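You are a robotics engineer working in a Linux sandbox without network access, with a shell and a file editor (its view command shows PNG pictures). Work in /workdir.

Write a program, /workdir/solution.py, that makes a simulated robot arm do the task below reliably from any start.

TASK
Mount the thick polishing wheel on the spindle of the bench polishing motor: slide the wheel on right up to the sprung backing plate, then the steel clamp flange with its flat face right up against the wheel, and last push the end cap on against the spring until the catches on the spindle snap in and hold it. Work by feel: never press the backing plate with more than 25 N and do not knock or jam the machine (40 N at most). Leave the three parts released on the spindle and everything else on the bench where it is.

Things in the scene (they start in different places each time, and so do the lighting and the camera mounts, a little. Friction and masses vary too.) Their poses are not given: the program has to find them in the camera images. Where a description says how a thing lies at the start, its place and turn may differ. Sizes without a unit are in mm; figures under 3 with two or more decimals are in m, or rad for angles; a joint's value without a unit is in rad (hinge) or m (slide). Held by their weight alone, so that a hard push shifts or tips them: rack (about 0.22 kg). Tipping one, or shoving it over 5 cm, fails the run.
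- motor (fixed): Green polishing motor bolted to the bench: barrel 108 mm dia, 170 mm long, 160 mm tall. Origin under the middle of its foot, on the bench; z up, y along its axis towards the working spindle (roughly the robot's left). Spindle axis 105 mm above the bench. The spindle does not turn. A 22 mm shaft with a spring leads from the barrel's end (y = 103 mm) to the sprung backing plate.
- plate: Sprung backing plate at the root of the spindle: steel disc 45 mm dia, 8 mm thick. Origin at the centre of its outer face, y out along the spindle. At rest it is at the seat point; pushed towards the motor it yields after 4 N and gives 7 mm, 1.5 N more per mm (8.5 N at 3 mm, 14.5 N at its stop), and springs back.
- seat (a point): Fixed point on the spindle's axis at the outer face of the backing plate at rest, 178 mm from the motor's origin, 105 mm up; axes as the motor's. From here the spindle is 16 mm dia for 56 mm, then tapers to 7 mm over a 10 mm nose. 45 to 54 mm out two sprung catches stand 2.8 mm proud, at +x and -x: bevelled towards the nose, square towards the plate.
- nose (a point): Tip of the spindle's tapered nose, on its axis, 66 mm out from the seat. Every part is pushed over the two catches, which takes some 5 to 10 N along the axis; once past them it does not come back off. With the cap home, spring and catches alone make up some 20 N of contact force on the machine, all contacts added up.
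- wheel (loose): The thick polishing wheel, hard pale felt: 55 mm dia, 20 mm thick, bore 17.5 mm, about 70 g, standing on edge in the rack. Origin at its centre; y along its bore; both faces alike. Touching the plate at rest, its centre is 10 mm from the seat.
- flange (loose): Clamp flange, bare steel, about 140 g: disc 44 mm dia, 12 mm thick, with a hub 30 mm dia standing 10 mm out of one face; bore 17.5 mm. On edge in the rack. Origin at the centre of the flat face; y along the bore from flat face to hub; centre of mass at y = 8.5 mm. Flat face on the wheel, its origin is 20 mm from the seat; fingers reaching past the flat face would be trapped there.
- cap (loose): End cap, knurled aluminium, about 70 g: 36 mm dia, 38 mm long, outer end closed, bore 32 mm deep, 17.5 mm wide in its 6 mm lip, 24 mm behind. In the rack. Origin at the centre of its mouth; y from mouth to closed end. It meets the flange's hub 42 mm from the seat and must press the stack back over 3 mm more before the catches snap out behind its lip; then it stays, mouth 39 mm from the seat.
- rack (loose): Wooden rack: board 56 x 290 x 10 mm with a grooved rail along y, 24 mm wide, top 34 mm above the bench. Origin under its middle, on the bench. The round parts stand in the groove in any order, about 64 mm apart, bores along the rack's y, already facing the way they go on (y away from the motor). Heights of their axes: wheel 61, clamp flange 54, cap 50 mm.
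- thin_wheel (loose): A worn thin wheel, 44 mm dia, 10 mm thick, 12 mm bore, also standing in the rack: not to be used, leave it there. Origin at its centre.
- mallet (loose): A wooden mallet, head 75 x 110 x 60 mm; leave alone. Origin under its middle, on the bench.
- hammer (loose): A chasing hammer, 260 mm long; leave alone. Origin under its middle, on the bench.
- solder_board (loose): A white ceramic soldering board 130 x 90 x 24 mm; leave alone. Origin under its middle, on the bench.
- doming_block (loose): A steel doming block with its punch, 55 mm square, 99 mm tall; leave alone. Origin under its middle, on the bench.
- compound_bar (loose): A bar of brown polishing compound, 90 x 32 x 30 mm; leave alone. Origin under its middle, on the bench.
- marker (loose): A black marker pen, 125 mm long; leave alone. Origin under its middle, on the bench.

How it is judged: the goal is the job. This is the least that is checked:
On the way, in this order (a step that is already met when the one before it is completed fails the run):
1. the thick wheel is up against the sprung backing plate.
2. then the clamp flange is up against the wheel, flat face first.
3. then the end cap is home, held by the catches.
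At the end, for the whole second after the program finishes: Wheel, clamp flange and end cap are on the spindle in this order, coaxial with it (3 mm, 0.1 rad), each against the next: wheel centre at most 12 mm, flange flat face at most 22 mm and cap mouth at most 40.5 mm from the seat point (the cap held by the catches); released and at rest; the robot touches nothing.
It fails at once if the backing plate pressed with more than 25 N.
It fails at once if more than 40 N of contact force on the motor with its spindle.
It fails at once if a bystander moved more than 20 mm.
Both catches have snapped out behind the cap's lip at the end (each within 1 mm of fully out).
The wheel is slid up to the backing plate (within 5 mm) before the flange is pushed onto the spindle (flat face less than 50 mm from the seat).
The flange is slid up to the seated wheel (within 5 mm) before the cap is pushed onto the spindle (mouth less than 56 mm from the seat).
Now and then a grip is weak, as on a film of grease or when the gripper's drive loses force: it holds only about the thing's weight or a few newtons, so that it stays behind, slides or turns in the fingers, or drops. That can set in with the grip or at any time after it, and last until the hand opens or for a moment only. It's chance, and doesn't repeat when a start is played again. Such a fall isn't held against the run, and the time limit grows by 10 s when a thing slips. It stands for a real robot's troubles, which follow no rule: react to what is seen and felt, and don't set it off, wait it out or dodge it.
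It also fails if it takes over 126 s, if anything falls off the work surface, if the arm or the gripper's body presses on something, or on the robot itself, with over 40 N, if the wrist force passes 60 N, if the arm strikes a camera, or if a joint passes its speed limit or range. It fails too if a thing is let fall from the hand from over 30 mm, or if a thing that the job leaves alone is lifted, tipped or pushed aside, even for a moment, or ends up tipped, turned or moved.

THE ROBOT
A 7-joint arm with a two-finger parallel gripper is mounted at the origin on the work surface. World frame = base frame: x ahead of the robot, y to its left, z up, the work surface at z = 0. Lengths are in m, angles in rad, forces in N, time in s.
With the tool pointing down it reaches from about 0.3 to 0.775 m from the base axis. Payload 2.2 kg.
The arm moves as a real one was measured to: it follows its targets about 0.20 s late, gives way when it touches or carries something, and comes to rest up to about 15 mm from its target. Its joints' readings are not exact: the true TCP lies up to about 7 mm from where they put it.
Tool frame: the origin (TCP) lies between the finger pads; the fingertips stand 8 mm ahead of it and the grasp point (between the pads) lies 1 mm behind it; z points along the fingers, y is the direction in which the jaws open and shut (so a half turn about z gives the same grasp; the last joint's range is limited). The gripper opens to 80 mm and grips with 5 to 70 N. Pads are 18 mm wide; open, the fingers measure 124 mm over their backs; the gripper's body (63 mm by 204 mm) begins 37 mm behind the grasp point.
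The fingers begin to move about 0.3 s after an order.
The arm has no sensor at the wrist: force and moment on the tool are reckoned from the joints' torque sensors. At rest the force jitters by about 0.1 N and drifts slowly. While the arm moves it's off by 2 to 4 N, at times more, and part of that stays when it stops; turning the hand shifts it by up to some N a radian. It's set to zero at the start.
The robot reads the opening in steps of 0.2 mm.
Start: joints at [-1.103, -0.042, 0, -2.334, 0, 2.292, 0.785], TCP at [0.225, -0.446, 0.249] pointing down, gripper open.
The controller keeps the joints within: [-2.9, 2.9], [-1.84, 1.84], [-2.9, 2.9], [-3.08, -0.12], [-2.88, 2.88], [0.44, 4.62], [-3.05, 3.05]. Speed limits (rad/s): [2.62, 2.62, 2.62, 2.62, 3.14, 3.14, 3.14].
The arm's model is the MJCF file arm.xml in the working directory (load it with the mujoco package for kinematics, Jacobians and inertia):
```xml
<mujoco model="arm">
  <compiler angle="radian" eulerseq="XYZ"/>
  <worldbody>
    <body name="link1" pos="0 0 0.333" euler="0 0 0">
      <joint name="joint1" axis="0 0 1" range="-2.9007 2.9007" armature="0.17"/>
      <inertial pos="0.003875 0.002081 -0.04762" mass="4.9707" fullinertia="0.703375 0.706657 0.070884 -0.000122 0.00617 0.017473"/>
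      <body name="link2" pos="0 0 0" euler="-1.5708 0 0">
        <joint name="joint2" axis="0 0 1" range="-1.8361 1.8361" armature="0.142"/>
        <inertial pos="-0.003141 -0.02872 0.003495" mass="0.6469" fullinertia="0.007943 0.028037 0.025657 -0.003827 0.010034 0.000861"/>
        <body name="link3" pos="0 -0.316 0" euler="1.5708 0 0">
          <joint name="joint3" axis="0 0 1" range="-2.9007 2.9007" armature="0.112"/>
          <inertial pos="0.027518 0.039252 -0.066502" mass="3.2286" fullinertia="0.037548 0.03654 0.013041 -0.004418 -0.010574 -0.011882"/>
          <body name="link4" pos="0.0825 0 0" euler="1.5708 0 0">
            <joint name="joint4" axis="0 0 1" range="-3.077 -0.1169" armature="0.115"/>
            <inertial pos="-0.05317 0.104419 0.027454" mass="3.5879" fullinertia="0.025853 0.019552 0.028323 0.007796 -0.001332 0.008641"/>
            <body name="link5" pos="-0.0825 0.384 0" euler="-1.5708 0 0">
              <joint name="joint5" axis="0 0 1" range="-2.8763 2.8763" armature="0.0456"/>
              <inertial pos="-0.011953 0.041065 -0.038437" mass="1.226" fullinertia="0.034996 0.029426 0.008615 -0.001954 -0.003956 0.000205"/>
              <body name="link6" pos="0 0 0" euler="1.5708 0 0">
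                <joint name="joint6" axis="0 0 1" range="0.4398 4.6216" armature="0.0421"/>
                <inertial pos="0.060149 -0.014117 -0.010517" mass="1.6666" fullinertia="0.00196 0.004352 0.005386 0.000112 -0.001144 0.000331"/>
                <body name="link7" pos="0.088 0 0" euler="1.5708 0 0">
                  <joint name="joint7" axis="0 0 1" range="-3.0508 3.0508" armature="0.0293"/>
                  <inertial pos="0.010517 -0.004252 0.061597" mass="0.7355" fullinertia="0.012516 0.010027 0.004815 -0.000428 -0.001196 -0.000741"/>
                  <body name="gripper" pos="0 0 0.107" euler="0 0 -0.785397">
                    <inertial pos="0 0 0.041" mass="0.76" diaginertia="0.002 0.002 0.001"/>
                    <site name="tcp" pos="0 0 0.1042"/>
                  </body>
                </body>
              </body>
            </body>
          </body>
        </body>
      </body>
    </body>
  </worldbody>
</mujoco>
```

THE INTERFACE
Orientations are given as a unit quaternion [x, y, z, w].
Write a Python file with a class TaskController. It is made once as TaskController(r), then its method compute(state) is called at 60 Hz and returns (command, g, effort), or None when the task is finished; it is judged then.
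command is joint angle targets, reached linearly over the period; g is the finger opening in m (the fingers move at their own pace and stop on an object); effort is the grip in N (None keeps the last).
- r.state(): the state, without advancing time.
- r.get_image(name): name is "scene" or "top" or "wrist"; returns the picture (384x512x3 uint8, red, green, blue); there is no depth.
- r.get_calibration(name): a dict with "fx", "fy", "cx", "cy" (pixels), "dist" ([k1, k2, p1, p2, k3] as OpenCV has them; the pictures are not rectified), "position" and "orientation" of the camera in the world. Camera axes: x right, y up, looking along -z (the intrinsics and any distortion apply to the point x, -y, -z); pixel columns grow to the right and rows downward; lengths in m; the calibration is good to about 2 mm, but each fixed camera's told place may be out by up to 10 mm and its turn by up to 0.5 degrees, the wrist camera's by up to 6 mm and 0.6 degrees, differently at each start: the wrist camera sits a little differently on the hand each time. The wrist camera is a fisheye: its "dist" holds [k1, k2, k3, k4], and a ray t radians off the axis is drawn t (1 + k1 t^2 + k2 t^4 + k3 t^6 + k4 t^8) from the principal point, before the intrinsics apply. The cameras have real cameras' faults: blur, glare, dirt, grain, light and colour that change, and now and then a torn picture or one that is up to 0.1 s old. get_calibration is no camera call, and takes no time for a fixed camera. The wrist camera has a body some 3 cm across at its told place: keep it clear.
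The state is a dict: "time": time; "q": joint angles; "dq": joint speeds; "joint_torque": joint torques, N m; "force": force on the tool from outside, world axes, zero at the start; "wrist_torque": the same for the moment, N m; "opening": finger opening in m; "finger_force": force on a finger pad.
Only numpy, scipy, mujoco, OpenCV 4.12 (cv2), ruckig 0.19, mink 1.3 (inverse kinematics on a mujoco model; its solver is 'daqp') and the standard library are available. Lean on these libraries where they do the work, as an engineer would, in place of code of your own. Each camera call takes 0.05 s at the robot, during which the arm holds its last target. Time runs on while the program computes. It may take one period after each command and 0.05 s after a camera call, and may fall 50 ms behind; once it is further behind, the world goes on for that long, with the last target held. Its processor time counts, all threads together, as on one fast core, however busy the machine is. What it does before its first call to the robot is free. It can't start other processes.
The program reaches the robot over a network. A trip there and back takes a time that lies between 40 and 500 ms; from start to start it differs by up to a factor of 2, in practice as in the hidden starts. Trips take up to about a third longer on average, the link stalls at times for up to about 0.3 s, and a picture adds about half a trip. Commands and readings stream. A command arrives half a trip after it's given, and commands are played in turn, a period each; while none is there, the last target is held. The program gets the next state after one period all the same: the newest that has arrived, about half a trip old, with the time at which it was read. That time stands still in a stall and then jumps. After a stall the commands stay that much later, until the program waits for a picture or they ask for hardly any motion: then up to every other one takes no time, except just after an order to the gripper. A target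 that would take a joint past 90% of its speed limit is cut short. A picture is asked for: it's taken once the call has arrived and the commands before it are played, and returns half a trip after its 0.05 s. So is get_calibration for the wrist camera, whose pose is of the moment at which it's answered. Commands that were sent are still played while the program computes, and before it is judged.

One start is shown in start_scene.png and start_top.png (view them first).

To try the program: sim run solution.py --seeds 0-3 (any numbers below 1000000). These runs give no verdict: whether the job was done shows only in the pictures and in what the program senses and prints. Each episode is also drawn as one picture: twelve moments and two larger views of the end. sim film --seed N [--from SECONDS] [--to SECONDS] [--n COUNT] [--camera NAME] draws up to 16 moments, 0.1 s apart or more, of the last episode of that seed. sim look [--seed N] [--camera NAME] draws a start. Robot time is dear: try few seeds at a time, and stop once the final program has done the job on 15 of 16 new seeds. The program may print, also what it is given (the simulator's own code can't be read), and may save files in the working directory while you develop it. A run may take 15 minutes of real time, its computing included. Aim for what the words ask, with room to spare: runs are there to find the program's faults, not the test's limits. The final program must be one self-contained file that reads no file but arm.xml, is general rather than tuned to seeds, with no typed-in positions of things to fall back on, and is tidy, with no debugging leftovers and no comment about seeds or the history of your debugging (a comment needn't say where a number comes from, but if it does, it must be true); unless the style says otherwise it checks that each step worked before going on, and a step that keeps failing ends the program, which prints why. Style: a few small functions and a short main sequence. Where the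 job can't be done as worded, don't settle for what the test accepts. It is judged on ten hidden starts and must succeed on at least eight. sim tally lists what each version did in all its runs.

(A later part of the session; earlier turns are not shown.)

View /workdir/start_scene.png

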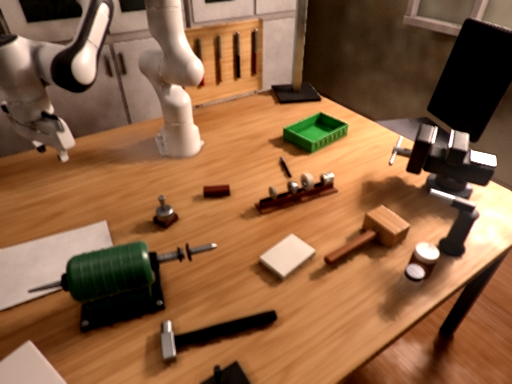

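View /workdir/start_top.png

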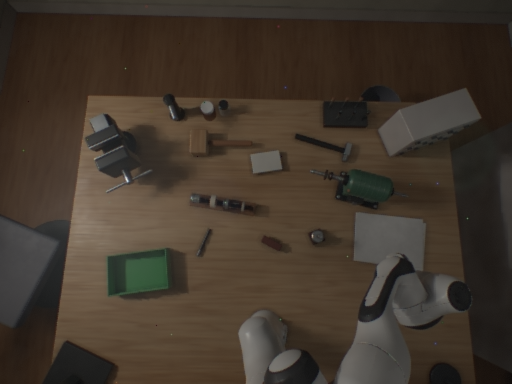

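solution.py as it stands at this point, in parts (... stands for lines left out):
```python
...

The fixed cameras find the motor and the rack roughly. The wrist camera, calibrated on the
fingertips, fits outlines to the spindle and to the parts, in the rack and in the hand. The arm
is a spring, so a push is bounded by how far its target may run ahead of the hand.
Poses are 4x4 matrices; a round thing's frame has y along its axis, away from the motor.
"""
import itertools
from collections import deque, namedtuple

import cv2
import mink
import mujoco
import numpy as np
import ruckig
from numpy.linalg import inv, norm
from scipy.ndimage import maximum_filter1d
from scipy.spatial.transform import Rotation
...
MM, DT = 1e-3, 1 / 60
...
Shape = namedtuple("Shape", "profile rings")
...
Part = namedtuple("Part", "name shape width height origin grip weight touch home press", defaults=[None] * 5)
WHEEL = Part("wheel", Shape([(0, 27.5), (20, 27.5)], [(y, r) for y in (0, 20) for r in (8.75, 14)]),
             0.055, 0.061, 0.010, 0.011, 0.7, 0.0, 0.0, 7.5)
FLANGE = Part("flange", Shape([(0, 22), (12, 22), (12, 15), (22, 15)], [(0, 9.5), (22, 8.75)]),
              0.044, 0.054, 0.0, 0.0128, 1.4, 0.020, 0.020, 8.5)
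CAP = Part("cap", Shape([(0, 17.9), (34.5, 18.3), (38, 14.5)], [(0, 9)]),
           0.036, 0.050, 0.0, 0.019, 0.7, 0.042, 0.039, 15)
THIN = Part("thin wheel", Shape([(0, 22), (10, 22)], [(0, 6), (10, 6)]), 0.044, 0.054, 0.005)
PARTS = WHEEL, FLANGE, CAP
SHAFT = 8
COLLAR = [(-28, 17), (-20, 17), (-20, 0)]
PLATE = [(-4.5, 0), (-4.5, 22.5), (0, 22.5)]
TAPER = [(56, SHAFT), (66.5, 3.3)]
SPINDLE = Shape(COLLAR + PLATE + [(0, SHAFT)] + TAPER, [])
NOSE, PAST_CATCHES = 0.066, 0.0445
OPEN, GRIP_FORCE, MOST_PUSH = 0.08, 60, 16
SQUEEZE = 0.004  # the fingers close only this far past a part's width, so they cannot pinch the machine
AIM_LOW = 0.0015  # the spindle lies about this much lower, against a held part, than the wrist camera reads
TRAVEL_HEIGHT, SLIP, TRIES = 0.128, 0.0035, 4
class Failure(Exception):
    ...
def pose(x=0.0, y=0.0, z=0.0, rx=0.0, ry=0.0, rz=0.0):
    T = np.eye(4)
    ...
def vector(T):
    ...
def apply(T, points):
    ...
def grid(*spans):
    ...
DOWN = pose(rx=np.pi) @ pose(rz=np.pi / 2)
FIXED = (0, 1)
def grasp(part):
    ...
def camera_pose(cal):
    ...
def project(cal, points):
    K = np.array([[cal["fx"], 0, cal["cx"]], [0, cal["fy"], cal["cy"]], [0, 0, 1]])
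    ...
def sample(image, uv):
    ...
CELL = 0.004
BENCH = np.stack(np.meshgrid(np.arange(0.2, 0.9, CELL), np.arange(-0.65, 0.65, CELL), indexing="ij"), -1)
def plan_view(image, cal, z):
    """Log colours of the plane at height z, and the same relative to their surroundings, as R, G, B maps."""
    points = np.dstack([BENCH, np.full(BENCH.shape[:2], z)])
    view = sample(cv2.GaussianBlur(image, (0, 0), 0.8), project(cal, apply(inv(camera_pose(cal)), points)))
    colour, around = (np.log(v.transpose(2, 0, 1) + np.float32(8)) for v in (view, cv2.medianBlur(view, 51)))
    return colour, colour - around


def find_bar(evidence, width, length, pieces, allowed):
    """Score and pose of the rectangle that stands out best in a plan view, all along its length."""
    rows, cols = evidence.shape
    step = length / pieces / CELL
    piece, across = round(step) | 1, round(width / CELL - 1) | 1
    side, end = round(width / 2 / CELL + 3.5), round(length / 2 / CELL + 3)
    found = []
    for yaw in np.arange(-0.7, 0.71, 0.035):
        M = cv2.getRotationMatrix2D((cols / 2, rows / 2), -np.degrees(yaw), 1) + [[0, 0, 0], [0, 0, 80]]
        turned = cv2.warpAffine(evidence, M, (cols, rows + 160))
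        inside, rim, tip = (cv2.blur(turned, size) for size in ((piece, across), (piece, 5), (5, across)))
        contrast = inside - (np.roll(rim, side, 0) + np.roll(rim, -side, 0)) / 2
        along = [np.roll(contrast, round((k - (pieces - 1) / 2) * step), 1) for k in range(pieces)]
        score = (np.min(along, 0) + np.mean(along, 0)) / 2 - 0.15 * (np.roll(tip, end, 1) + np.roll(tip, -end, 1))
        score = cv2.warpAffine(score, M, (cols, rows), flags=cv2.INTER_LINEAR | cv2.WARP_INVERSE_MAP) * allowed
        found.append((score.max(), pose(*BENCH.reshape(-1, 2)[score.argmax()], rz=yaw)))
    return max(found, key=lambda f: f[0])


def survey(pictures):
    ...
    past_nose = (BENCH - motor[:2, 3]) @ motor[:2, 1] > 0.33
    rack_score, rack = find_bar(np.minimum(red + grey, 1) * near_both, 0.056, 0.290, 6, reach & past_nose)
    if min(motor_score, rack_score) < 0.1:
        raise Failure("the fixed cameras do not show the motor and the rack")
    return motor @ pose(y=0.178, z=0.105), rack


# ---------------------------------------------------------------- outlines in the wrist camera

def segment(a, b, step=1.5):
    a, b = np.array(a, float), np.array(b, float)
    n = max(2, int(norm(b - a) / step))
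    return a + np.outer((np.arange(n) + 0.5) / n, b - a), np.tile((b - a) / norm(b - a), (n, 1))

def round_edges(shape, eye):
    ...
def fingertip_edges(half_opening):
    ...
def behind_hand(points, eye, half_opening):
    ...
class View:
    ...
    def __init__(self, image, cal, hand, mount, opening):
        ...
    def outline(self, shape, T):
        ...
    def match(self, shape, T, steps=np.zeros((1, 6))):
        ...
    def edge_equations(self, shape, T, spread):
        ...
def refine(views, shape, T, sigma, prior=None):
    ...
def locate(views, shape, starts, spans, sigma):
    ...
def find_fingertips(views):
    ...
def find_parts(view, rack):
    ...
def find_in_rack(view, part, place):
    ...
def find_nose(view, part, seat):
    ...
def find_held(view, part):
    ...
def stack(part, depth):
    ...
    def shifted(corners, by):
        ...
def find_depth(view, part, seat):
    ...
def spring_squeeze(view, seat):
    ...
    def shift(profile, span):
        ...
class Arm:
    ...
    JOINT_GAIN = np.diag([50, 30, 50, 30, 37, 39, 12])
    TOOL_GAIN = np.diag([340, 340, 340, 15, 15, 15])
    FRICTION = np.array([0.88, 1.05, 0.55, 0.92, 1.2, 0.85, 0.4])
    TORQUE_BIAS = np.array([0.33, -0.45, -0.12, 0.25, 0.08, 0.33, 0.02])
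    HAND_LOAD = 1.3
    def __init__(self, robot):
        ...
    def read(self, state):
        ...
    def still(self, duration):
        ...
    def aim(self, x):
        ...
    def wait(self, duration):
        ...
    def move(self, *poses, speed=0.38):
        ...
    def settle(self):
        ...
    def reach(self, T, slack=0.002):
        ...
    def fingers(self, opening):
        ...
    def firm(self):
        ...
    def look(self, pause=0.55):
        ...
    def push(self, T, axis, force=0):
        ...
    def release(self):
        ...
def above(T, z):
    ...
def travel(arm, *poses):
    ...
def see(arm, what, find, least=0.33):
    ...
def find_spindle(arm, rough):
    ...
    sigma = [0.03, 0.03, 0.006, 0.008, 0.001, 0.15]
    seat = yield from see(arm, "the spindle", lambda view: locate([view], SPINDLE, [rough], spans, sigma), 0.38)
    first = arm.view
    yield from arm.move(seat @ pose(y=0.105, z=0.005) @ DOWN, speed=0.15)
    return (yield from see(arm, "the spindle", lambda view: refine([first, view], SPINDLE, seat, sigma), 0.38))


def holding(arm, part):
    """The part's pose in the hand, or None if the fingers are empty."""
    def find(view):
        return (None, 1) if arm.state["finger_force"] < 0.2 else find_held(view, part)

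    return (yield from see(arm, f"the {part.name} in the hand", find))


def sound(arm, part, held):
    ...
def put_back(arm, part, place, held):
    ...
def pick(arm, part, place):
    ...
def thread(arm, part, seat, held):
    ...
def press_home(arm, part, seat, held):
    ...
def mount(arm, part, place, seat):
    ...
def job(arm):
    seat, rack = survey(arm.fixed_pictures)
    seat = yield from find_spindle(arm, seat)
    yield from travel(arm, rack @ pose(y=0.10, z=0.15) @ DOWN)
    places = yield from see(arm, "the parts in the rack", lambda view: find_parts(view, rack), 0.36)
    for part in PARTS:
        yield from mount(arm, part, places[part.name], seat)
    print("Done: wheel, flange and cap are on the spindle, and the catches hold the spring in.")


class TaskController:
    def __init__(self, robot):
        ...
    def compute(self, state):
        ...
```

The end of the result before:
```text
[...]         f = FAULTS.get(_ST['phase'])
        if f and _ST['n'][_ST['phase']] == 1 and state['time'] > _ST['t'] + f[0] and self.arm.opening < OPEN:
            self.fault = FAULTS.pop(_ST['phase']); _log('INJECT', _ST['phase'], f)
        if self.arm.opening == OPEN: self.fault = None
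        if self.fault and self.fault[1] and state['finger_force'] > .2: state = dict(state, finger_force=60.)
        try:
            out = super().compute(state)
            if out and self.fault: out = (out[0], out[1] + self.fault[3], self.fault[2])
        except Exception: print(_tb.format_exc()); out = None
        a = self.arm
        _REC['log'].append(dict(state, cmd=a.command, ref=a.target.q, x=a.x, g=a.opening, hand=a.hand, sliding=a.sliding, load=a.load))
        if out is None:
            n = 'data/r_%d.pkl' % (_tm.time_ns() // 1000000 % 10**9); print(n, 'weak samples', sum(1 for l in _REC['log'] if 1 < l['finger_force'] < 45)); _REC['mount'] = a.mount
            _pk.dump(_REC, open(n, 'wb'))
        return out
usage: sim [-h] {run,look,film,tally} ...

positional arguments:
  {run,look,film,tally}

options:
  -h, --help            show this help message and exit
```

```bash
cd /workdir && mkdir -p starts && cat > dev/grab.py <<'E'
import pickle, time
class TaskController:
    def __init__(s, r): s.r = r
    def compute(s, st):
        n = 'starts/s_%d.pkl' % (time.time_ns() // 1000)
        pickle.dump(dict(fixed=[(s.r.get_image(c), s.r.get_calibration(c)) for c in ('top', 'scene')]), open(n, 'wb')); print(n)
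E
sim run --help; time sim run dev/grab.py --seeds 210 | tail -8; time sim run dev/grab.py --seeds 1000-1047 | tail -3; ls starts | wc -l; cat dev/t17.py
```

```text
usage: sim run [-h] [--seeds SEEDS] [--film] program

positional arguments:
  program

options:
  -h, --help     show this help message and exit
  --seeds SEEDS
  --film
seed 210: ran (1.97 s)
  peaks (forces smoothed over 0.04 s; joint_speed as a share of its limit): {'wrist_N': 0.04, 'joint_speed': 0.0}
  printed:
    starts/s_1799223732194135.pkl
1 run
  printed:
    starts/s_1799223856133463.pkl
48 run
49
src=open('dev/t6.py').read(); exec(src[:src.index("R=[load")])
ims=[]
for n in '222309042 222290986 222280521 222294355 222527779 222539477 222555605 222572089'.split():
    D,V=load(n); L=D['log']; seat,rack=survey(D['fixed']); spans = [(0.054, 55), (0.036, 25), (0.008, 3), FIXED, FIXED, (0.18, 7)]; sigma = [0.03, 0.03, 0.006, 0.008, 0.001, 0.15]
    seat,q=locate(V[2:3],SPINDLE,[seat],spans,sigma); seat,q2=refine(V[2:4],SPINDLE,seat,sigma)
    A=lambda k:np.array([l[k] for l in L]); y=(inv(seat)@A('hand'))[:,1,3]*1e3; yr=((A('x')[:,:3]-seat[:3,3])@seat[:3,1])*1e3; ff=A('finger_force'); F=A('force')@seat[:3,1]
    out=[]
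    for i in np.nonzero((ff[:-1]>1)&(ff[1:]<=1)&(y[1:]<70))[0]:
        w=slice(i-130,i); k=y[w].argmin()+i-130; out.append('pushed %.1f (F %.0f) ref %+.1f at release %+.1f max %+.1f (F %.0f)'%(y[k],F[k],yr[i-12]-y[k],y[i]-y[k],y[k:i].max()-y[k],F[i-2]))
    print(n,' | '.join(out))
    k=[k for k,v in enumerate(V) if k>4 and abs((h:=(inv(seat)@v.hand)[:3,3])[0])<.01 and h[2]>.035 and h[1]<.13][0]
    c=V[k].outline(Shape(PLATE[1:],[]),seat)[0].mean(0).astype(int); ims.append(show(D,k,V[k],[],(c[0]-32,c[1]-20,c[0]+32,c[1]+35),Z=7))
cv2.imwrite('pics/w.png',np.vstack([np.hstack(ims[:4]),np.hstack(ims[4:])])[...,::-1])

real	0m6.321s
user	0m0.040s
sys	0m0.021s

real	2m7.514s
user	0m0.054s
sys	0m0.015s
```

```bash
cd /workdir && cat > dev/s1.py <<'E'
import sys,pickle,glob,time; sys.path.insert(0,'.')
from solution import *
np.set_printoptions(linewidth=200,precision=3,suppress=True)
def allstarts():
    out=[pickle.load(open(f,'rb'))['fixed'] for f in sorted(glob.glob('starts/*.pkl'))]
    return out
def plan(fx,k,z=0.015):
    image,cal=fx[k]; pts=np.dstack([BENCH,np.full(BENCH.shape[:2],z)])
    return sample(image,project(cal,apply(inv(camera_pose(cal)),pts))).copy()
def box(im,T,w,l,c):
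    p=apply(T,np.array([[-w,-l,0],[w,-l,0],[w,l,0],[-w,l,0]])/2)[:,:2]
    cv2.polylines(im,[np.round((p-BENCH[0,0])/CELL)[:,::-1].astype('i4')],True,c,1)
if __name__=='__main__':
    ims=[];R=[]
    for i,fx in enumerate(allstarts()):
        im=plan(fx,0)
        try:
            s,r=survey(fx); box(im,r,.08,.31,(0,0,255)); box(im,s@pose(y=-.178),.108,.17,(255,0,0)); R.append(np.r_[vector(s)[[0,1,5]],vector(r)[[0,1,5]]])
        except Failure: print(i,'fail')
        cv2.putText(im,str(i),(5,15),0,.5,(255,255,0),1); ims.append(im[:140])
    while len(ims)%5: ims.append(0*ims[0])
    cv2.imwrite('pics/w.png',np.vstack([np.hstack(ims[i:i+5]) for i in range(0,len(ims),5)])[...,::-1]); R=np.array(R); print(R[1:].min(0),R[1:].max(0),R[0])
E
python dev/s1.py
```

View /workdir/pics/w.png

```text
[ 0.481 -0.278 -0.28   0.42   0.142 -0.35 ] [ 0.651 -0.006  0.315  0.62   0.386  0.315] [ 0.537 -0.057  0.105  0.28   0.506  0.07 ]
```

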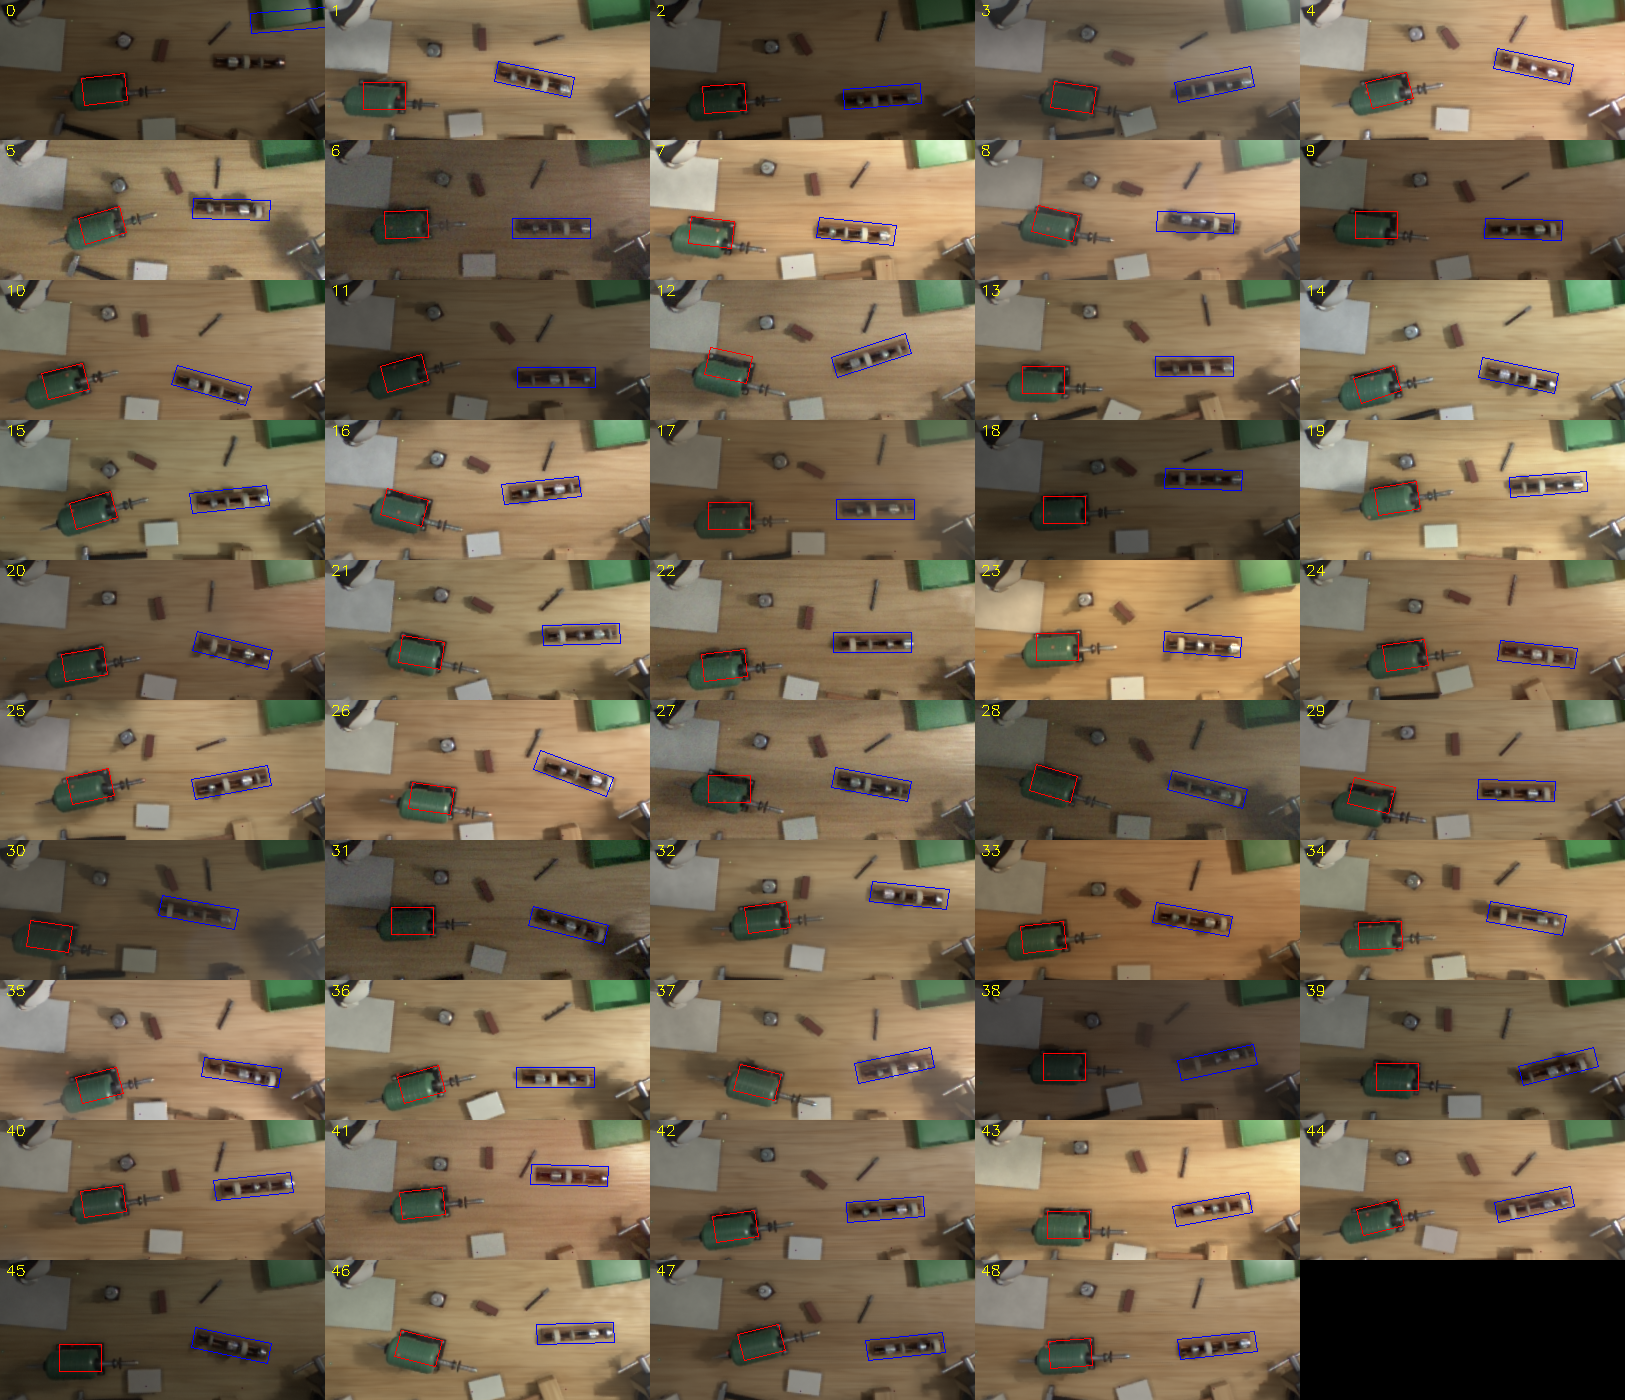

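```bash
cd /workdir && cat > dev/s2.py <<'E'
import sys; sys.path.insert(0,'dev')
from s1 import *
def maps(pictures):
    M=[]
    for image, cal in pictures:
        (R, G, _), _ = plan_view(image, cal, 0.105)
        green = np.clip((G - R + 0.05) / 0.25, 0, 1)
        (R, G, _), (_, light, _) = plan_view(image, cal, 0.015)
        red = np.clip(-light / 0.6, 0, 1) * np.clip(0.6 + (R - G - np.median(R - G)) / 0.3, 0, 1)
        _, (R, light, B) = plan_view(image, cal, 0.055)
        M.append((green, red, np.clip((B - R - 0.08) / 0.25, 0, 1) * np.clip(1.75 + light / 0.4, 0, 1)))
    return M
S=allstarts(); rows=[]
for i in (0,12,29,38):
    for k,m in enumerate(maps(S[i])):
        rows.append(np.hstack([plan(S[i],k)]+[np.dstack([(255*a).astype('u1')]*3) for a in m])[:150])
cv2.imwrite('pics/w.png',np.vstack(rows)[...,::-1])
E
python dev/s2.py
```

View /workdir/pics/w.png

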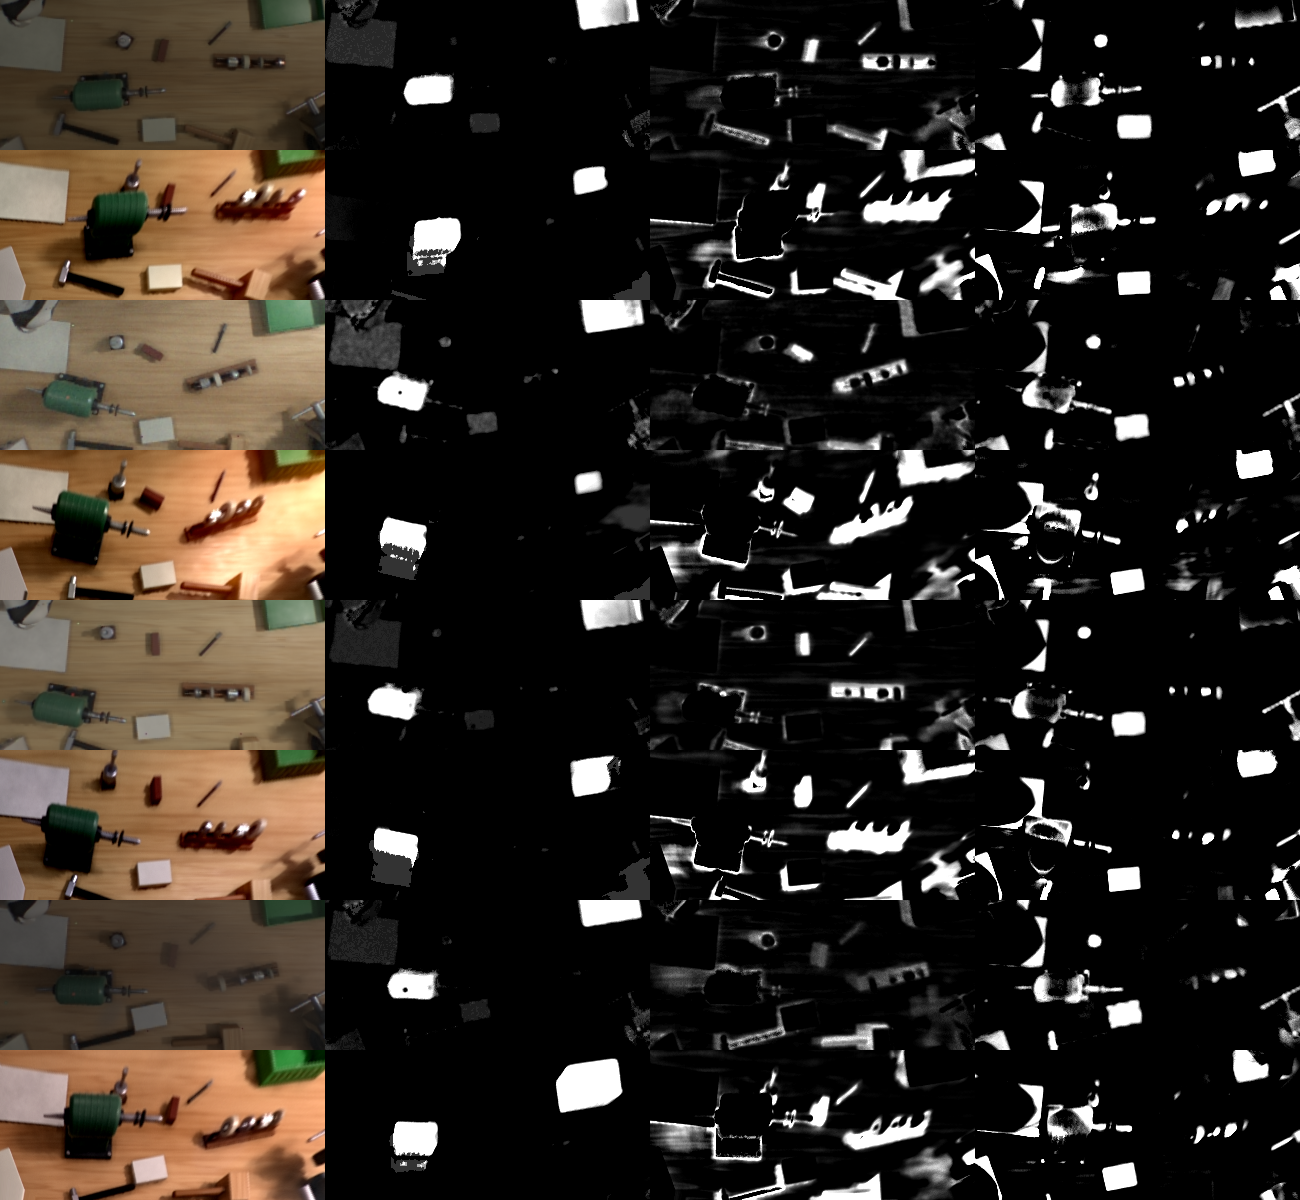

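```bash
cd /workdir && cat > dev/s3.py <<'E'
import sys; sys.path.insert(0,'dev')
from s1 import *
exec(open('dev/s2.py').read().split('S=allstarts')[0])
S=allstarts()
for f in sorted(glob.glob('data/r_*.pkl')):
    D=pickle.load(open(f,'rb'))
    if D.get('fixed'): S.append(D['fixed'])
print(len(S))
reach = norm(BENCH, axis=2) < 0.74; room = norm(BENCH + [0, 0.35], axis=2) < 0.74
res={}
for i,fx in enumerate(S):
    M=np.array(maps(fx)); green,red,grey=M.mean(0)
    ms,motor=find_bar(green,.108,.17,2,reach&room); past=(BENCH - motor[:2, 3]) @ motor[:2, 1] > 0.33
    ms2,_=find_bar(green,.108,.17,2,reach&room&(norm(BENCH-motor[:2,3],axis=2)>.15))
    mt=find_bar(M[0,0],.108,.17,2,reach&room)[1]
    res.setdefault('motor',[]).append((ms,ms2,*vector(inv(mt)@motor)[[0,1,5]]))
    nb=lambda red,grey:np.minimum(cv2.blur(red, (15, 9)) / 0.2, 1) * np.minimum(0.4 + cv2.blur(grey, (31, 13)) / 0.15, 1)
    E=np.minimum(red+grey,1)*nb(red,grey)
    ng=np.clip(1-cv2.blur(green,(31,31))/.3,0,1)
    true=find_bar(E*ng,.056,.29,6,reach&past)[1]; near=norm(BENCH-true[:2,3],axis=2)<.1
    for k,e in dict(old=E,nogreen=E*ng).items():
        a,T=find_bar(e,.056,.29,6,reach&past&near); b,U=find_bar(e,.056,.29,6,reach&past&~near)
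        res.setdefault(k,[]).append((i,a,b,*vector(T)[[0,1,5]],*vector(U)[[0,1]]))
for k in ('old','nogreen'):
    r=np.array(res[k]); print(k,r[:,1].min()); print(r[np.argsort(r[:,1]/r[:,2])[:7]])
r=np.array(res['nogreen']); print(r[:,3:6].min(0),r[:,3:6].max(0), abs(r-res['old'])[:,3:6].max(0))
r=np.array(res['motor']); print('motor',r.min(0),r.max(0),r.mean(0),r.std(0))
E
python dev/s3.py
```

```text
78
old 0.21448658406734467
[[ 0.     0.342  0.429  0.444  0.354  0.     0.28   0.506]
 [29.     0.478  0.353  0.56   0.214 -0.035  0.288  0.506]
 [32.     0.435  0.306  0.42   0.386 -0.105  0.288  0.526]
 [65.     0.417  0.286  0.536  0.286  0.21   0.296  0.506]
 [12.     0.506  0.313  0.5    0.234  0.315  0.288  0.494]
 [77.     0.438  0.226  0.516  0.302  0.315  0.316  0.486]
 [34.     0.398  0.179  0.512  0.254 -0.175  0.504  0.154]]
nogreen 0.10181501507759094
[[71.     0.102  0.071  0.416  0.354 -0.21   0.388  0.238]
 [18.     0.306  0.151  0.44   0.254 -0.105  0.44   0.154]
 [34.     0.398  0.183  0.516  0.254 -0.21   0.504  0.154]
 [41.     0.271  0.124  0.432  0.314 -0.14   0.42   0.214]
 [67.     0.407  0.173  0.536  0.274  0.14   0.724  0.126]
 [58.     0.407  0.173  0.536  0.274  0.14   0.724  0.126]
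 [69.     0.473  0.199  0.56   0.218 -0.245  0.736 -0.034]]
[ 0.416  0.142 -0.35 ] [0.62  0.382 0.315] [0.016 0.024 0.14 ]
motor [ 0.252  0.011 -0.036 -0.009 -0.14 ] [0.733 0.112 0.006 0.028 0.21 ] [ 0.513  0.044 -0.005  0.008  0.009] [0.105 0.017 0.007 0.009 0.053]
```

```bash
cd /workdir && python - <<'E'
s=open('dev/s3.py').read()
s=s.replace("dict(old=E,nogreen=E*ng)","dict(old=E,geo=np.minimum(rg+grey,1)*nb(rg,grey),mix=np.minimum(red+grey,1)*nb(rg,grey),topg=E*np.clip(1-cv2.blur(np.minimum(*G0),(21,21))/.2,0,1))")
s=s.replace("    true=","    rg=np.sqrt(M[0,1]*M[1,1]); G0=[np.clip((c[1]-c[0]+.05)/.25,0,1) for c in (plan_view(im,cal,.015)[0] for im,cal in fx)]\n    true=")
s=s.replace("for k in ('old','nogreen'):","for k in ('geo','mix','topg'):").replace("print(r[np.argsort(r[:,1]/r[:,2])[:7]])","print(r[np.argsort(r[:,1]/r[:,2])[:5]]); print('dev',abs(r-res['old'])[:,3:6].max(0))").replace("res['nogreen']","res['geo']")
open('dev/s3.py','w').write(s)
E
python dev/s3.py
```

```text
78
geo 0.19675247371196747
[[39.     0.377  0.194  0.56   0.334  0.245  0.58   0.27 ]
 [72.     0.454  0.205  0.6    0.262  0.07   0.604  0.178]
 [65.     0.52   0.201  0.54   0.27   0.21   0.308  0.514]
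 [33.     0.267  0.1    0.516  0.19  -0.175  0.484  0.086]
 [ 8.     0.197  0.073  0.536  0.222  0.     0.532  0.118]]
dev [0.016 0.048 0.07 ]
mix 0.19054573774337769
[[65.     0.485  0.251  0.536  0.278  0.245  0.308  0.518]
 [39.     0.393  0.17   0.544  0.382  0.245  0.572  0.286]
 [69.     0.488  0.189  0.564  0.218 -0.245  0.724 -0.042]
 [77.     0.477  0.185  0.524  0.278  0.315  0.316  0.47 ]
 [67.     0.501  0.188  0.532  0.274  0.175  0.724  0.13 ]]
dev [0.012 0.024 0.07 ]
topg 0.21448658406734467
[[ 0.     0.342  0.339  0.444  0.354  0.     0.28   0.506]
 [65.     0.417  0.292  0.536  0.286  0.21   0.3    0.514]
 [32.     0.435  0.262  0.42   0.386 -0.105  0.292  0.522]
 [12.     0.506  0.283  0.5    0.234  0.315  0.292  0.494]
 [29.     0.478  0.221  0.56   0.214 -0.035  0.288  0.506]]
dev [0. 0. 0.]
[ 0.4    0.126 -0.315] [0.62  0.378 0.315] [0.016 0.048 0.07 ]
motor [ 0.252  0.011 -0.036 -0.009 -0.14 ] [0.733 0.112 0.006 0.028 0.21 ] [ 0.513  0.044 -0.005  0.008  0.009] [0.105 0.017 0.007 0.009 0.053]
```

```bash
cd /workdir && python - <<'E'
s=open('solution.py').read()
a=s.index('def find_bar('); b=s.index('# ---------------------------------------------------------------- outlines')
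s=s[:a]+'''def find_bars(what, evidence, width, length, pieces, allowed):
    """Poses of the rectangles that stand out in a plan view all along their length: up to three, best first."""
    rows, cols = evidence.shape
    step = length / pieces / CELL
    piece, across = round(step) | 1, round(width / CELL - 1) | 1
    side, end = round(width / 2 / CELL + 3.5), round(length / 2 / CELL + 3)
    yaws, scores = np.arange(-0.7, 0.71, 0.035), []
    for yaw in yaws:
        M = cv2.getRotationMatrix2D((cols / 2, rows / 2), -np.degrees(yaw), 1) + [[0, 0, 0], [0, 0, 80]]
        turned = cv2.warpAffine(evidence, M, (cols, rows + 160))
        inside, rim, tip = (cv2.blur(turned, size) for size in ((piece, across), (piece, 5), (5, across)))
        contrast = inside - (np.roll(rim, side, 0) + np.roll(rim, -side, 0)) / 2
        along = [np.roll(contrast, round((k - (pieces - 1) / 2) * step), 1) for k in range(pieces)]
        score = (np.min(along, 0) + np.mean(along, 0)) / 2 - 0.15 * (np.roll(tip, end, 1) + np.roll(tip, -end, 1))
        scores.append(cv2.warpAffine(score, M, (cols, rows), flags=cv2.INTER_LINEAR | cv2.WARP_INVERSE_MAP))
    best, turn, found = np.max(scores, 0) * allowed, yaws[np.argmax(scores, 0)], []
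    while best.max() > 0.08 and len(found) < 3:
        cell = np.unravel_index(best.argmax(), best.shape)
        found.append(pose(*BENCH[cell], rz=turn[cell]))
        best[norm(BENCH - BENCH[cell], axis=2) < length / 2] = 0
    if not found:
        raise Failure(f"the fixed cameras do not show {what}")
    return found


def survey(pictures):
    """Rough pose of the seat, from a green barrel, and guesses at the rack: a dark red board under grey things."""
    maps = []
    for image, cal in pictures:
        (R, G, _), _ = plan_view(image, cal, 0.105)
        green = np.clip((G - R + 0.05) / 0.25, 0, 1)
        (R, G, _), (_, light, _) = plan_view(image, cal, 0.015)
        red = np.clip(-light / 0.6, 0, 1) * np.clip(0.6 + (R - G - np.median(R - G)) / 0.3, 0, 1)
        _, (R, light, B) = plan_view(image, cal, 0.055)
        maps.append((green, red, np.clip((B - R - 0.08) / 0.25, 0, 1) * np.clip(1.75 + light / 0.4, 0, 1)))
    green, red, grey = np.mean(maps, axis=0)
    red_to_both = np.sqrt(np.prod(maps, axis=0)[1])
    near_red = np.minimum(cv2.blur(red_to_both, (15, 9)) / 0.2, 1)
    near_grey = np.minimum(0.4 + cv2.blur(grey, (31, 13)) / 0.15, 1)
    reach = norm(BENCH, axis=2) < 0.74
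    room_ahead = norm(BENCH + [0, 0.35], axis=2) < 0.74
    motor = find_bars("the motor", green, 0.108, 0.170, 2, reach & room_ahead)[0]
    past_nose = (BENCH - motor[:2, 3]) @ motor[:2, 1] > 0.33
    loaded = np.minimum(red + grey, 1) * near_red * near_grey
    return motor @ pose(y=0.178, z=0.105), find_bars("the rack", loaded, 0.056, 0.290, 6, reach & past_nose)


'''+s[b:]
s=s.replace('''def holding(arm, part):''','''def find_places(arm, racks):
    """The parts' poses by name, from the first guess at the rack that the wrist camera confirms."""
    for rack in racks:
        yield from travel(arm, rack @ pose(y=0.10, z=0.15) @ DOWN)
        with suppress(Failure):
            return (yield from see(arm, "the parts", lambda view: find_parts(view, rack), 0.36))
    raise Failure("the wrist camera does not show the parts in the rack")


def holding(arm, part):''')
s=s.replace('''    seat, rack = survey(arm.fixed_pictures)
    seat = yield from find_spindle(arm, seat)
    yield from travel(arm, rack @ pose(y=0.10, z=0.15) @ DOWN)
    places = yield from see(arm, "the parts in the rack", lambda view: find_parts(view, rack), 0.36)
''','''    seat, racks = survey(arm.fixed_pictures)
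    seat = yield from find_spindle(arm, seat)
    places = yield from find_places(arm, racks)
''')
s=s.replace("from collections import deque, namedtuple\n","from collections import deque, namedtuple\nfrom contextlib import suppress\n")
open('solution.py','w').write(s)
E
cat dev/t6.py | head -20
cat > dev/s4.py <<'E'
import sys; sys.path.insert(0,'dev')
from s1 import *
import solution_v200 as old
for i,fx in enumerate(allstarts()[:3]):
    t=time.process_time(); s,r=survey(fx); print(i,round(time.process_time()-t,2),[vector(T)[[0,1,5]] for T in r])
out=[]
for f in sorted(glob.glob('data/r_*.pkl')):
    D=pickle.load(open(f,'rb'))
    if not D.get('fixed'): continue
    V=[View(s['img'],s['cal'],s['hand'],s['mount'],s['opening']) for s in D['shots'][:8] if s['hand'][2,3]>.143 and s['hand'][1,3]>.2]
    if not V: continue
    s,r=survey(D['fixed']); o=old.survey(D['fixed'])[1]
    P,q=find_parts(V[0],r[0]); P0,q0=find_parts(V[0],o); d=lambda r:np.mean([vector(inv(r)@T) for T in P.values()],0)[[0,1,5]]
    print(f,'%.2f %.2f'%(q,q0),d(r[0]),d(o),max(norm((P[k]-P0[k])[:3,3]) for k in P).round(4))
E
python dev/s4.py; awk 'length>120' solution.py
```

```text
exec(open('dev/t5.py').read().split("if __name__")[0])
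def show(D,k,v,items,box,Z=5):
    x0,y0,x1,y1=box; im=cv2.resize(D['shots'][k]['img'][y0:y1,x0:x1],None,fx=Z,fy=Z,interpolation=cv2.INTER_CUBIC)
    for sh,T in items:
        for p in (v.outline(sh,T)[0]-[x0,y0]+.5)*Z-.5: cv2.circle(im,np.round(p).astype(int),1,(255,0,0),-1)
    return im
R=[load(n) for n in RUNS]; rows=[]; obs={}
SG=[0.001, 0.004, 0.004, 0.04, 0.001, 0.01]
for p,k in((WHEEL,5),(FLANGE,8),(CAP,11)):
    row=[]; obs[p.name]=[]
    for D,V in R:
        v=V[k]; T0=v.hand@inv(grasp_pose(p)); T,q=locate([v],p.shape,[T0],[(0.002, 3), (0.008, 17), (0.008, 17), FIXED, FIXED, FIXED],SG); obs[p.name].append((v,T0,T))
        c=v.outline(p.shape,T)[0].mean(0).astype(int); row.append(show(D,k,v,[(p.shape,T)],(c[0]-38,c[1]-33,c[0]+38,c[1]+33)))
    rows.append(np.hstack(row))
cv2.imwrite('pics/w.png',np.vstack(rows)[...,::-1])
def scan(n,make,ps):
    ps=list(ps)
    for it in range(2):
      for i in range(len(ps)):
        vs=ps[i]+np.arange(-1.2,1.3,.3); sc=[]
0 0.61 [array([0.44 , 0.35 , 0.035]), array([0.472, 0.202, 0.56 ])]
1 0.61 [array([ 0.512,  0.19 , -0.21 ])]
2 0.61 [array([0.584, 0.274, 0.07 ])]
data/r_219185306.pkl 0.54 0.54 [0.006 0.016 0.069] [0.003 0.007 0.034] 0.0002
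data/r_219382600.pkl 0.56 0.56 [-0.009  0.032 -0.021] [-0.005  0.032 -0.021] 0.0002
data/r_219403909.pkl 0.57 0.57 [ 0.008  0.008 -0.018] [ 0.008  0.008 -0.018] 0.0
data/r_219418712.pkl 0.54 0.54 [0.001 0.    0.024] [-0.    -0.004  0.024] 0.0003
data/r_219420659.pkl 0.50 0.50 [ 0.004 -0.015 -0.002] [ 0.002 -0.006 -0.002] 0.0001
data/r_219949778.pkl 0.65 0.65 [-0.002  0.005  0.003] [-0.002  0.005  0.003] 0.0
data/r_219961696.pkl 0.52 0.52 [ 0.015  0.026 -0.01 ] [ 0.011  0.033 -0.045] 0.0008
data/r_219978085.pkl 0.60 0.60 [ 0.008 -0.004  0.015] [ 0.008 -0.004  0.015] 0.0
data/r_220067790.pkl 0.53 0.53 [-0.003 -0.01   0.008] [-0.003 -0.01   0.008] 0.0
data/r_220440889.pkl 0.46 0.46 [0.009 0.012 0.052] [0.009 0.012 0.052] 0.0
data/r_220587480.pkl 0.48 0.49 [-0.001  0.004  0.036] [-0.001 -0.     0.036] 0.0004
data/r_220590526.pkl 0.54 0.54 [ 0.005 -0.001  0.002] [ 0.009 -0.     0.002] 0.0016
data/r_220591176.pkl 0.54 0.54 [ 0.01  -0.003 -0.014] [ 0.013 -0.011 -0.014] 0.0005
data/r_220632138.pkl 0.55 0.55 [ 0.01  -0.006 -0.058] [ 0.011 -0.001 -0.023] 0.0003
data/r_220761012.pkl 0.56 0.55 [0.009 0.011 0.007] [ 0.009 -0.006  0.042] 0.0005
data/r_220782294.pkl 0.51 0.51 [-0.007 -0.007 -0.067] [-0.004  0.001 -0.032] 0.0005
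data/r_220817031.pkl 0.51 0.51 [ 0.012 -0.013 -0.044] [ 0.011 -0.02  -0.009] 0.0011
data/r_221483781.pkl 0.54 0.54 [ 0.006  0.014 -0.076] [ 0.002  0.014 -0.041] 0.0001
data/r_221518617.pkl 0.55 0.55 [ 0.01  -0.003  0.031] [ 0.01  -0.003  0.031] 0.0
data/r_221749803.pkl 0.60 0.60 [ 0.012  0.007 -0.01 ] [ 0.011 -0.004  0.06 ] 0.0008
data/r_221897659.pkl 0.48 0.48 [ 0.007 -0.011 -0.01 ] [ 0.012 -0.014 -0.01 ] 0.0003
data/r_222280521.pkl 0.47 0.47 [ 0.002 -0.01  -0.003] [ 0.002 -0.01  -0.003] 0.0
data/r_222290986.pkl 0.51 0.51 [ 0.001  0.008 -0.01 ] [ 0.001  0.008 -0.01 ] 0.0
data/r_222294355.pkl 0.56 0.56 [ 0.004 -0.01   0.011] [ 0.004 -0.01   0.011] 0.0
data/r_222309042.pkl 0.51 0.51 [ 0.003  0.006 -0.05 ] [ 0.005  0.018 -0.015] 0.0005
data/r_222527779.pkl 0.51 0.51 [ 0.009  0.002 -0.024] [ 0.01  -0.002 -0.024] 0.0002
data/r_222539477.pkl 0.54 0.54 [ 0.006 -0.    -0.008] [0.006 0.012 0.027] 0.0005
data/r_222555605.pkl 0.55 0.55 [ 0.006  0.004 -0.055] [ 0.005  0.009 -0.02 ] 0.0005
data/r_222572089.pkl 0.50 0.50 [ 0.011  0.007 -0.02 ] [ 0.012 -0.018 -0.02 ] 0.0006
```

```bash
cd /workdir && cat > dev/s5.py <<'E'
import sys; sys.path.insert(0,'dev')
exec(open('dev/s2.py').read().split('S=allstarts')[0])
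reach = (norm(BENCH, axis=2) < 0.74)&(norm(BENCH + [0, 0.35], axis=2) < 0.74)
E={}
for f in sorted(glob.glob('data/r_*.pkl')):
    D=pickle.load(open(f,'rb'))
    if not D.get('fixed'): continue
    V=[View(s['img'],s['cal'],s['hand'],s['mount'],s['opening']) for s in D['shots'][:8] if s['opening']>.07 and .1<s['hand'][2,3]<.125][:1]
    if not V: continue
    seat,_=survey(D['fixed']); sigma = [0.03, 0.03, 0.006, 0.008, 0.001, 0.15]
    T,q=locate(V,SPINDLE,[V[0].hand@inv(pose(y=.105,z=.005)@DOWN)],[(.014,15),(.014,15),(.008,3),FIXED,FIXED,FIXED],sigma)
    if q<.38: print('skip',f,q); continue
    M=np.array(maps(D['fixed']))[:,0]
    for w in (.5,.65,.8,1):
        m=find_bars('',w*M[0]+(1-w)*M[1],.108,.17,2,reach)[0]@pose(y=.178,z=.105); E.setdefault(w,[]).append(vector(inv(m)@T)[[0,1,5]])
for w,e in E.items(): e=np.array(e); print(w,len(e),e.mean(0),e.std(0),abs(e).max(0))
D={}
for fx in allstarts():
    M=np.array(maps(fx))[:,0]; P={w:find_bars('',w*M[0]+(1-w)*M[1],.108,.17,2,reach)[0]@pose(y=.178) for w in (.5,.65,.8,1)}
    for w in (.5,.65,.8): D.setdefault(w,[]).append(vector(inv(P[w])@P[1])[[0,1,5]])
for w,e in D.items(): e=np.array(e); print(w,e.mean(0),e.std(0),abs(e).max(0),abs(e).argmax(0))
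E
python dev/s5.py
```

```text
0.5 29 [ 0.016 -0.006 -0.021] [0.013 0.005 0.057] [0.037 0.016 0.164]
0.65 29 [ 0.013 -0.003 -0.024] [0.01  0.007 0.037] [0.031 0.019 0.093]
0.8 29 [ 0.011 -0.    -0.019] [0.009 0.007 0.033] [0.032 0.016 0.093]
1 29 [ 0.009  0.    -0.014] [0.01  0.008 0.037] [0.032 0.016 0.093]
0.5 [ 0.006 -0.009 -0.011] [0.01  0.008 0.051] [0.041 0.025 0.21 ] [27  9 27]
0.65 [ 0.002 -0.006 -0.004] [0.007 0.006 0.033] [0.019 0.022 0.105] [ 9 10  9]
0.8 [ 0.001 -0.003 -0.002] [0.005 0.004 0.024] [0.016 0.022 0.07 ] [34 15 11]
```

```bash
cd /workdir && python - <<'E'
s=open('solution.py').read()
s=s.replace('''    green, red, grey = np.mean(maps, axis=0)
    red_to_both = np.sqrt(np.prod(maps, axis=0)[1])
    near_red = np.minimum(cv2.blur(red_to_both, (15, 9)) / 0.2, 1)
''','''    top, side = np.array(maps)
    green = 0.7 * top[0] + 0.3 * side[0]  # from the side, the barrel's lower half is dark
    _, red, grey = (top + side) / 2
    near_red = np.minimum(cv2.blur(np.sqrt(top[1] * side[1]), (15, 9)) / 0.2, 1)
''')
open('solution.py','w').write(s)
s=open('dev/s1.py').read().replace("s,r=survey(fx); box","s,r=survey(fx); r=r[0]; box").replace("im=plan(fx,0)","im=plan(fx,0,.06)")
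open('dev/s1.py','w').write(s)
E
python dev/s1.py; sim run solution.py --seeds 210
```

View /workdir/pics/w.png

```text
[ 0.475 -0.278 -0.28   0.42   0.134 -0.385] [ 0.651 -0.021  0.315  0.62   0.382  0.315] [ 0.544 -0.056  0.07   0.44   0.35   0.035]
seed 210: ran (81.18 s, 4.53 s of it while the program computed)
  peaks (forces smoothed over 0.04 s; joint_speed as a share of its limit): {'wrist_N': 15.16, 'joint_speed': 0.63}
  printed:
    The wheel is home, seen 1.0 mm from the seat.
    The flange is home, seen 20.3 mm from the seat.
    The grip on the cap failed on lifting: gripping it again.
    The cap is home, seen 40.2 mm from the seat.
    Done: wheel, flange and cap are on the spindle, and the catches hold the spring in.
seed 210 drawn, picture: /workdir/pics/film_112_210.png
1 run
```

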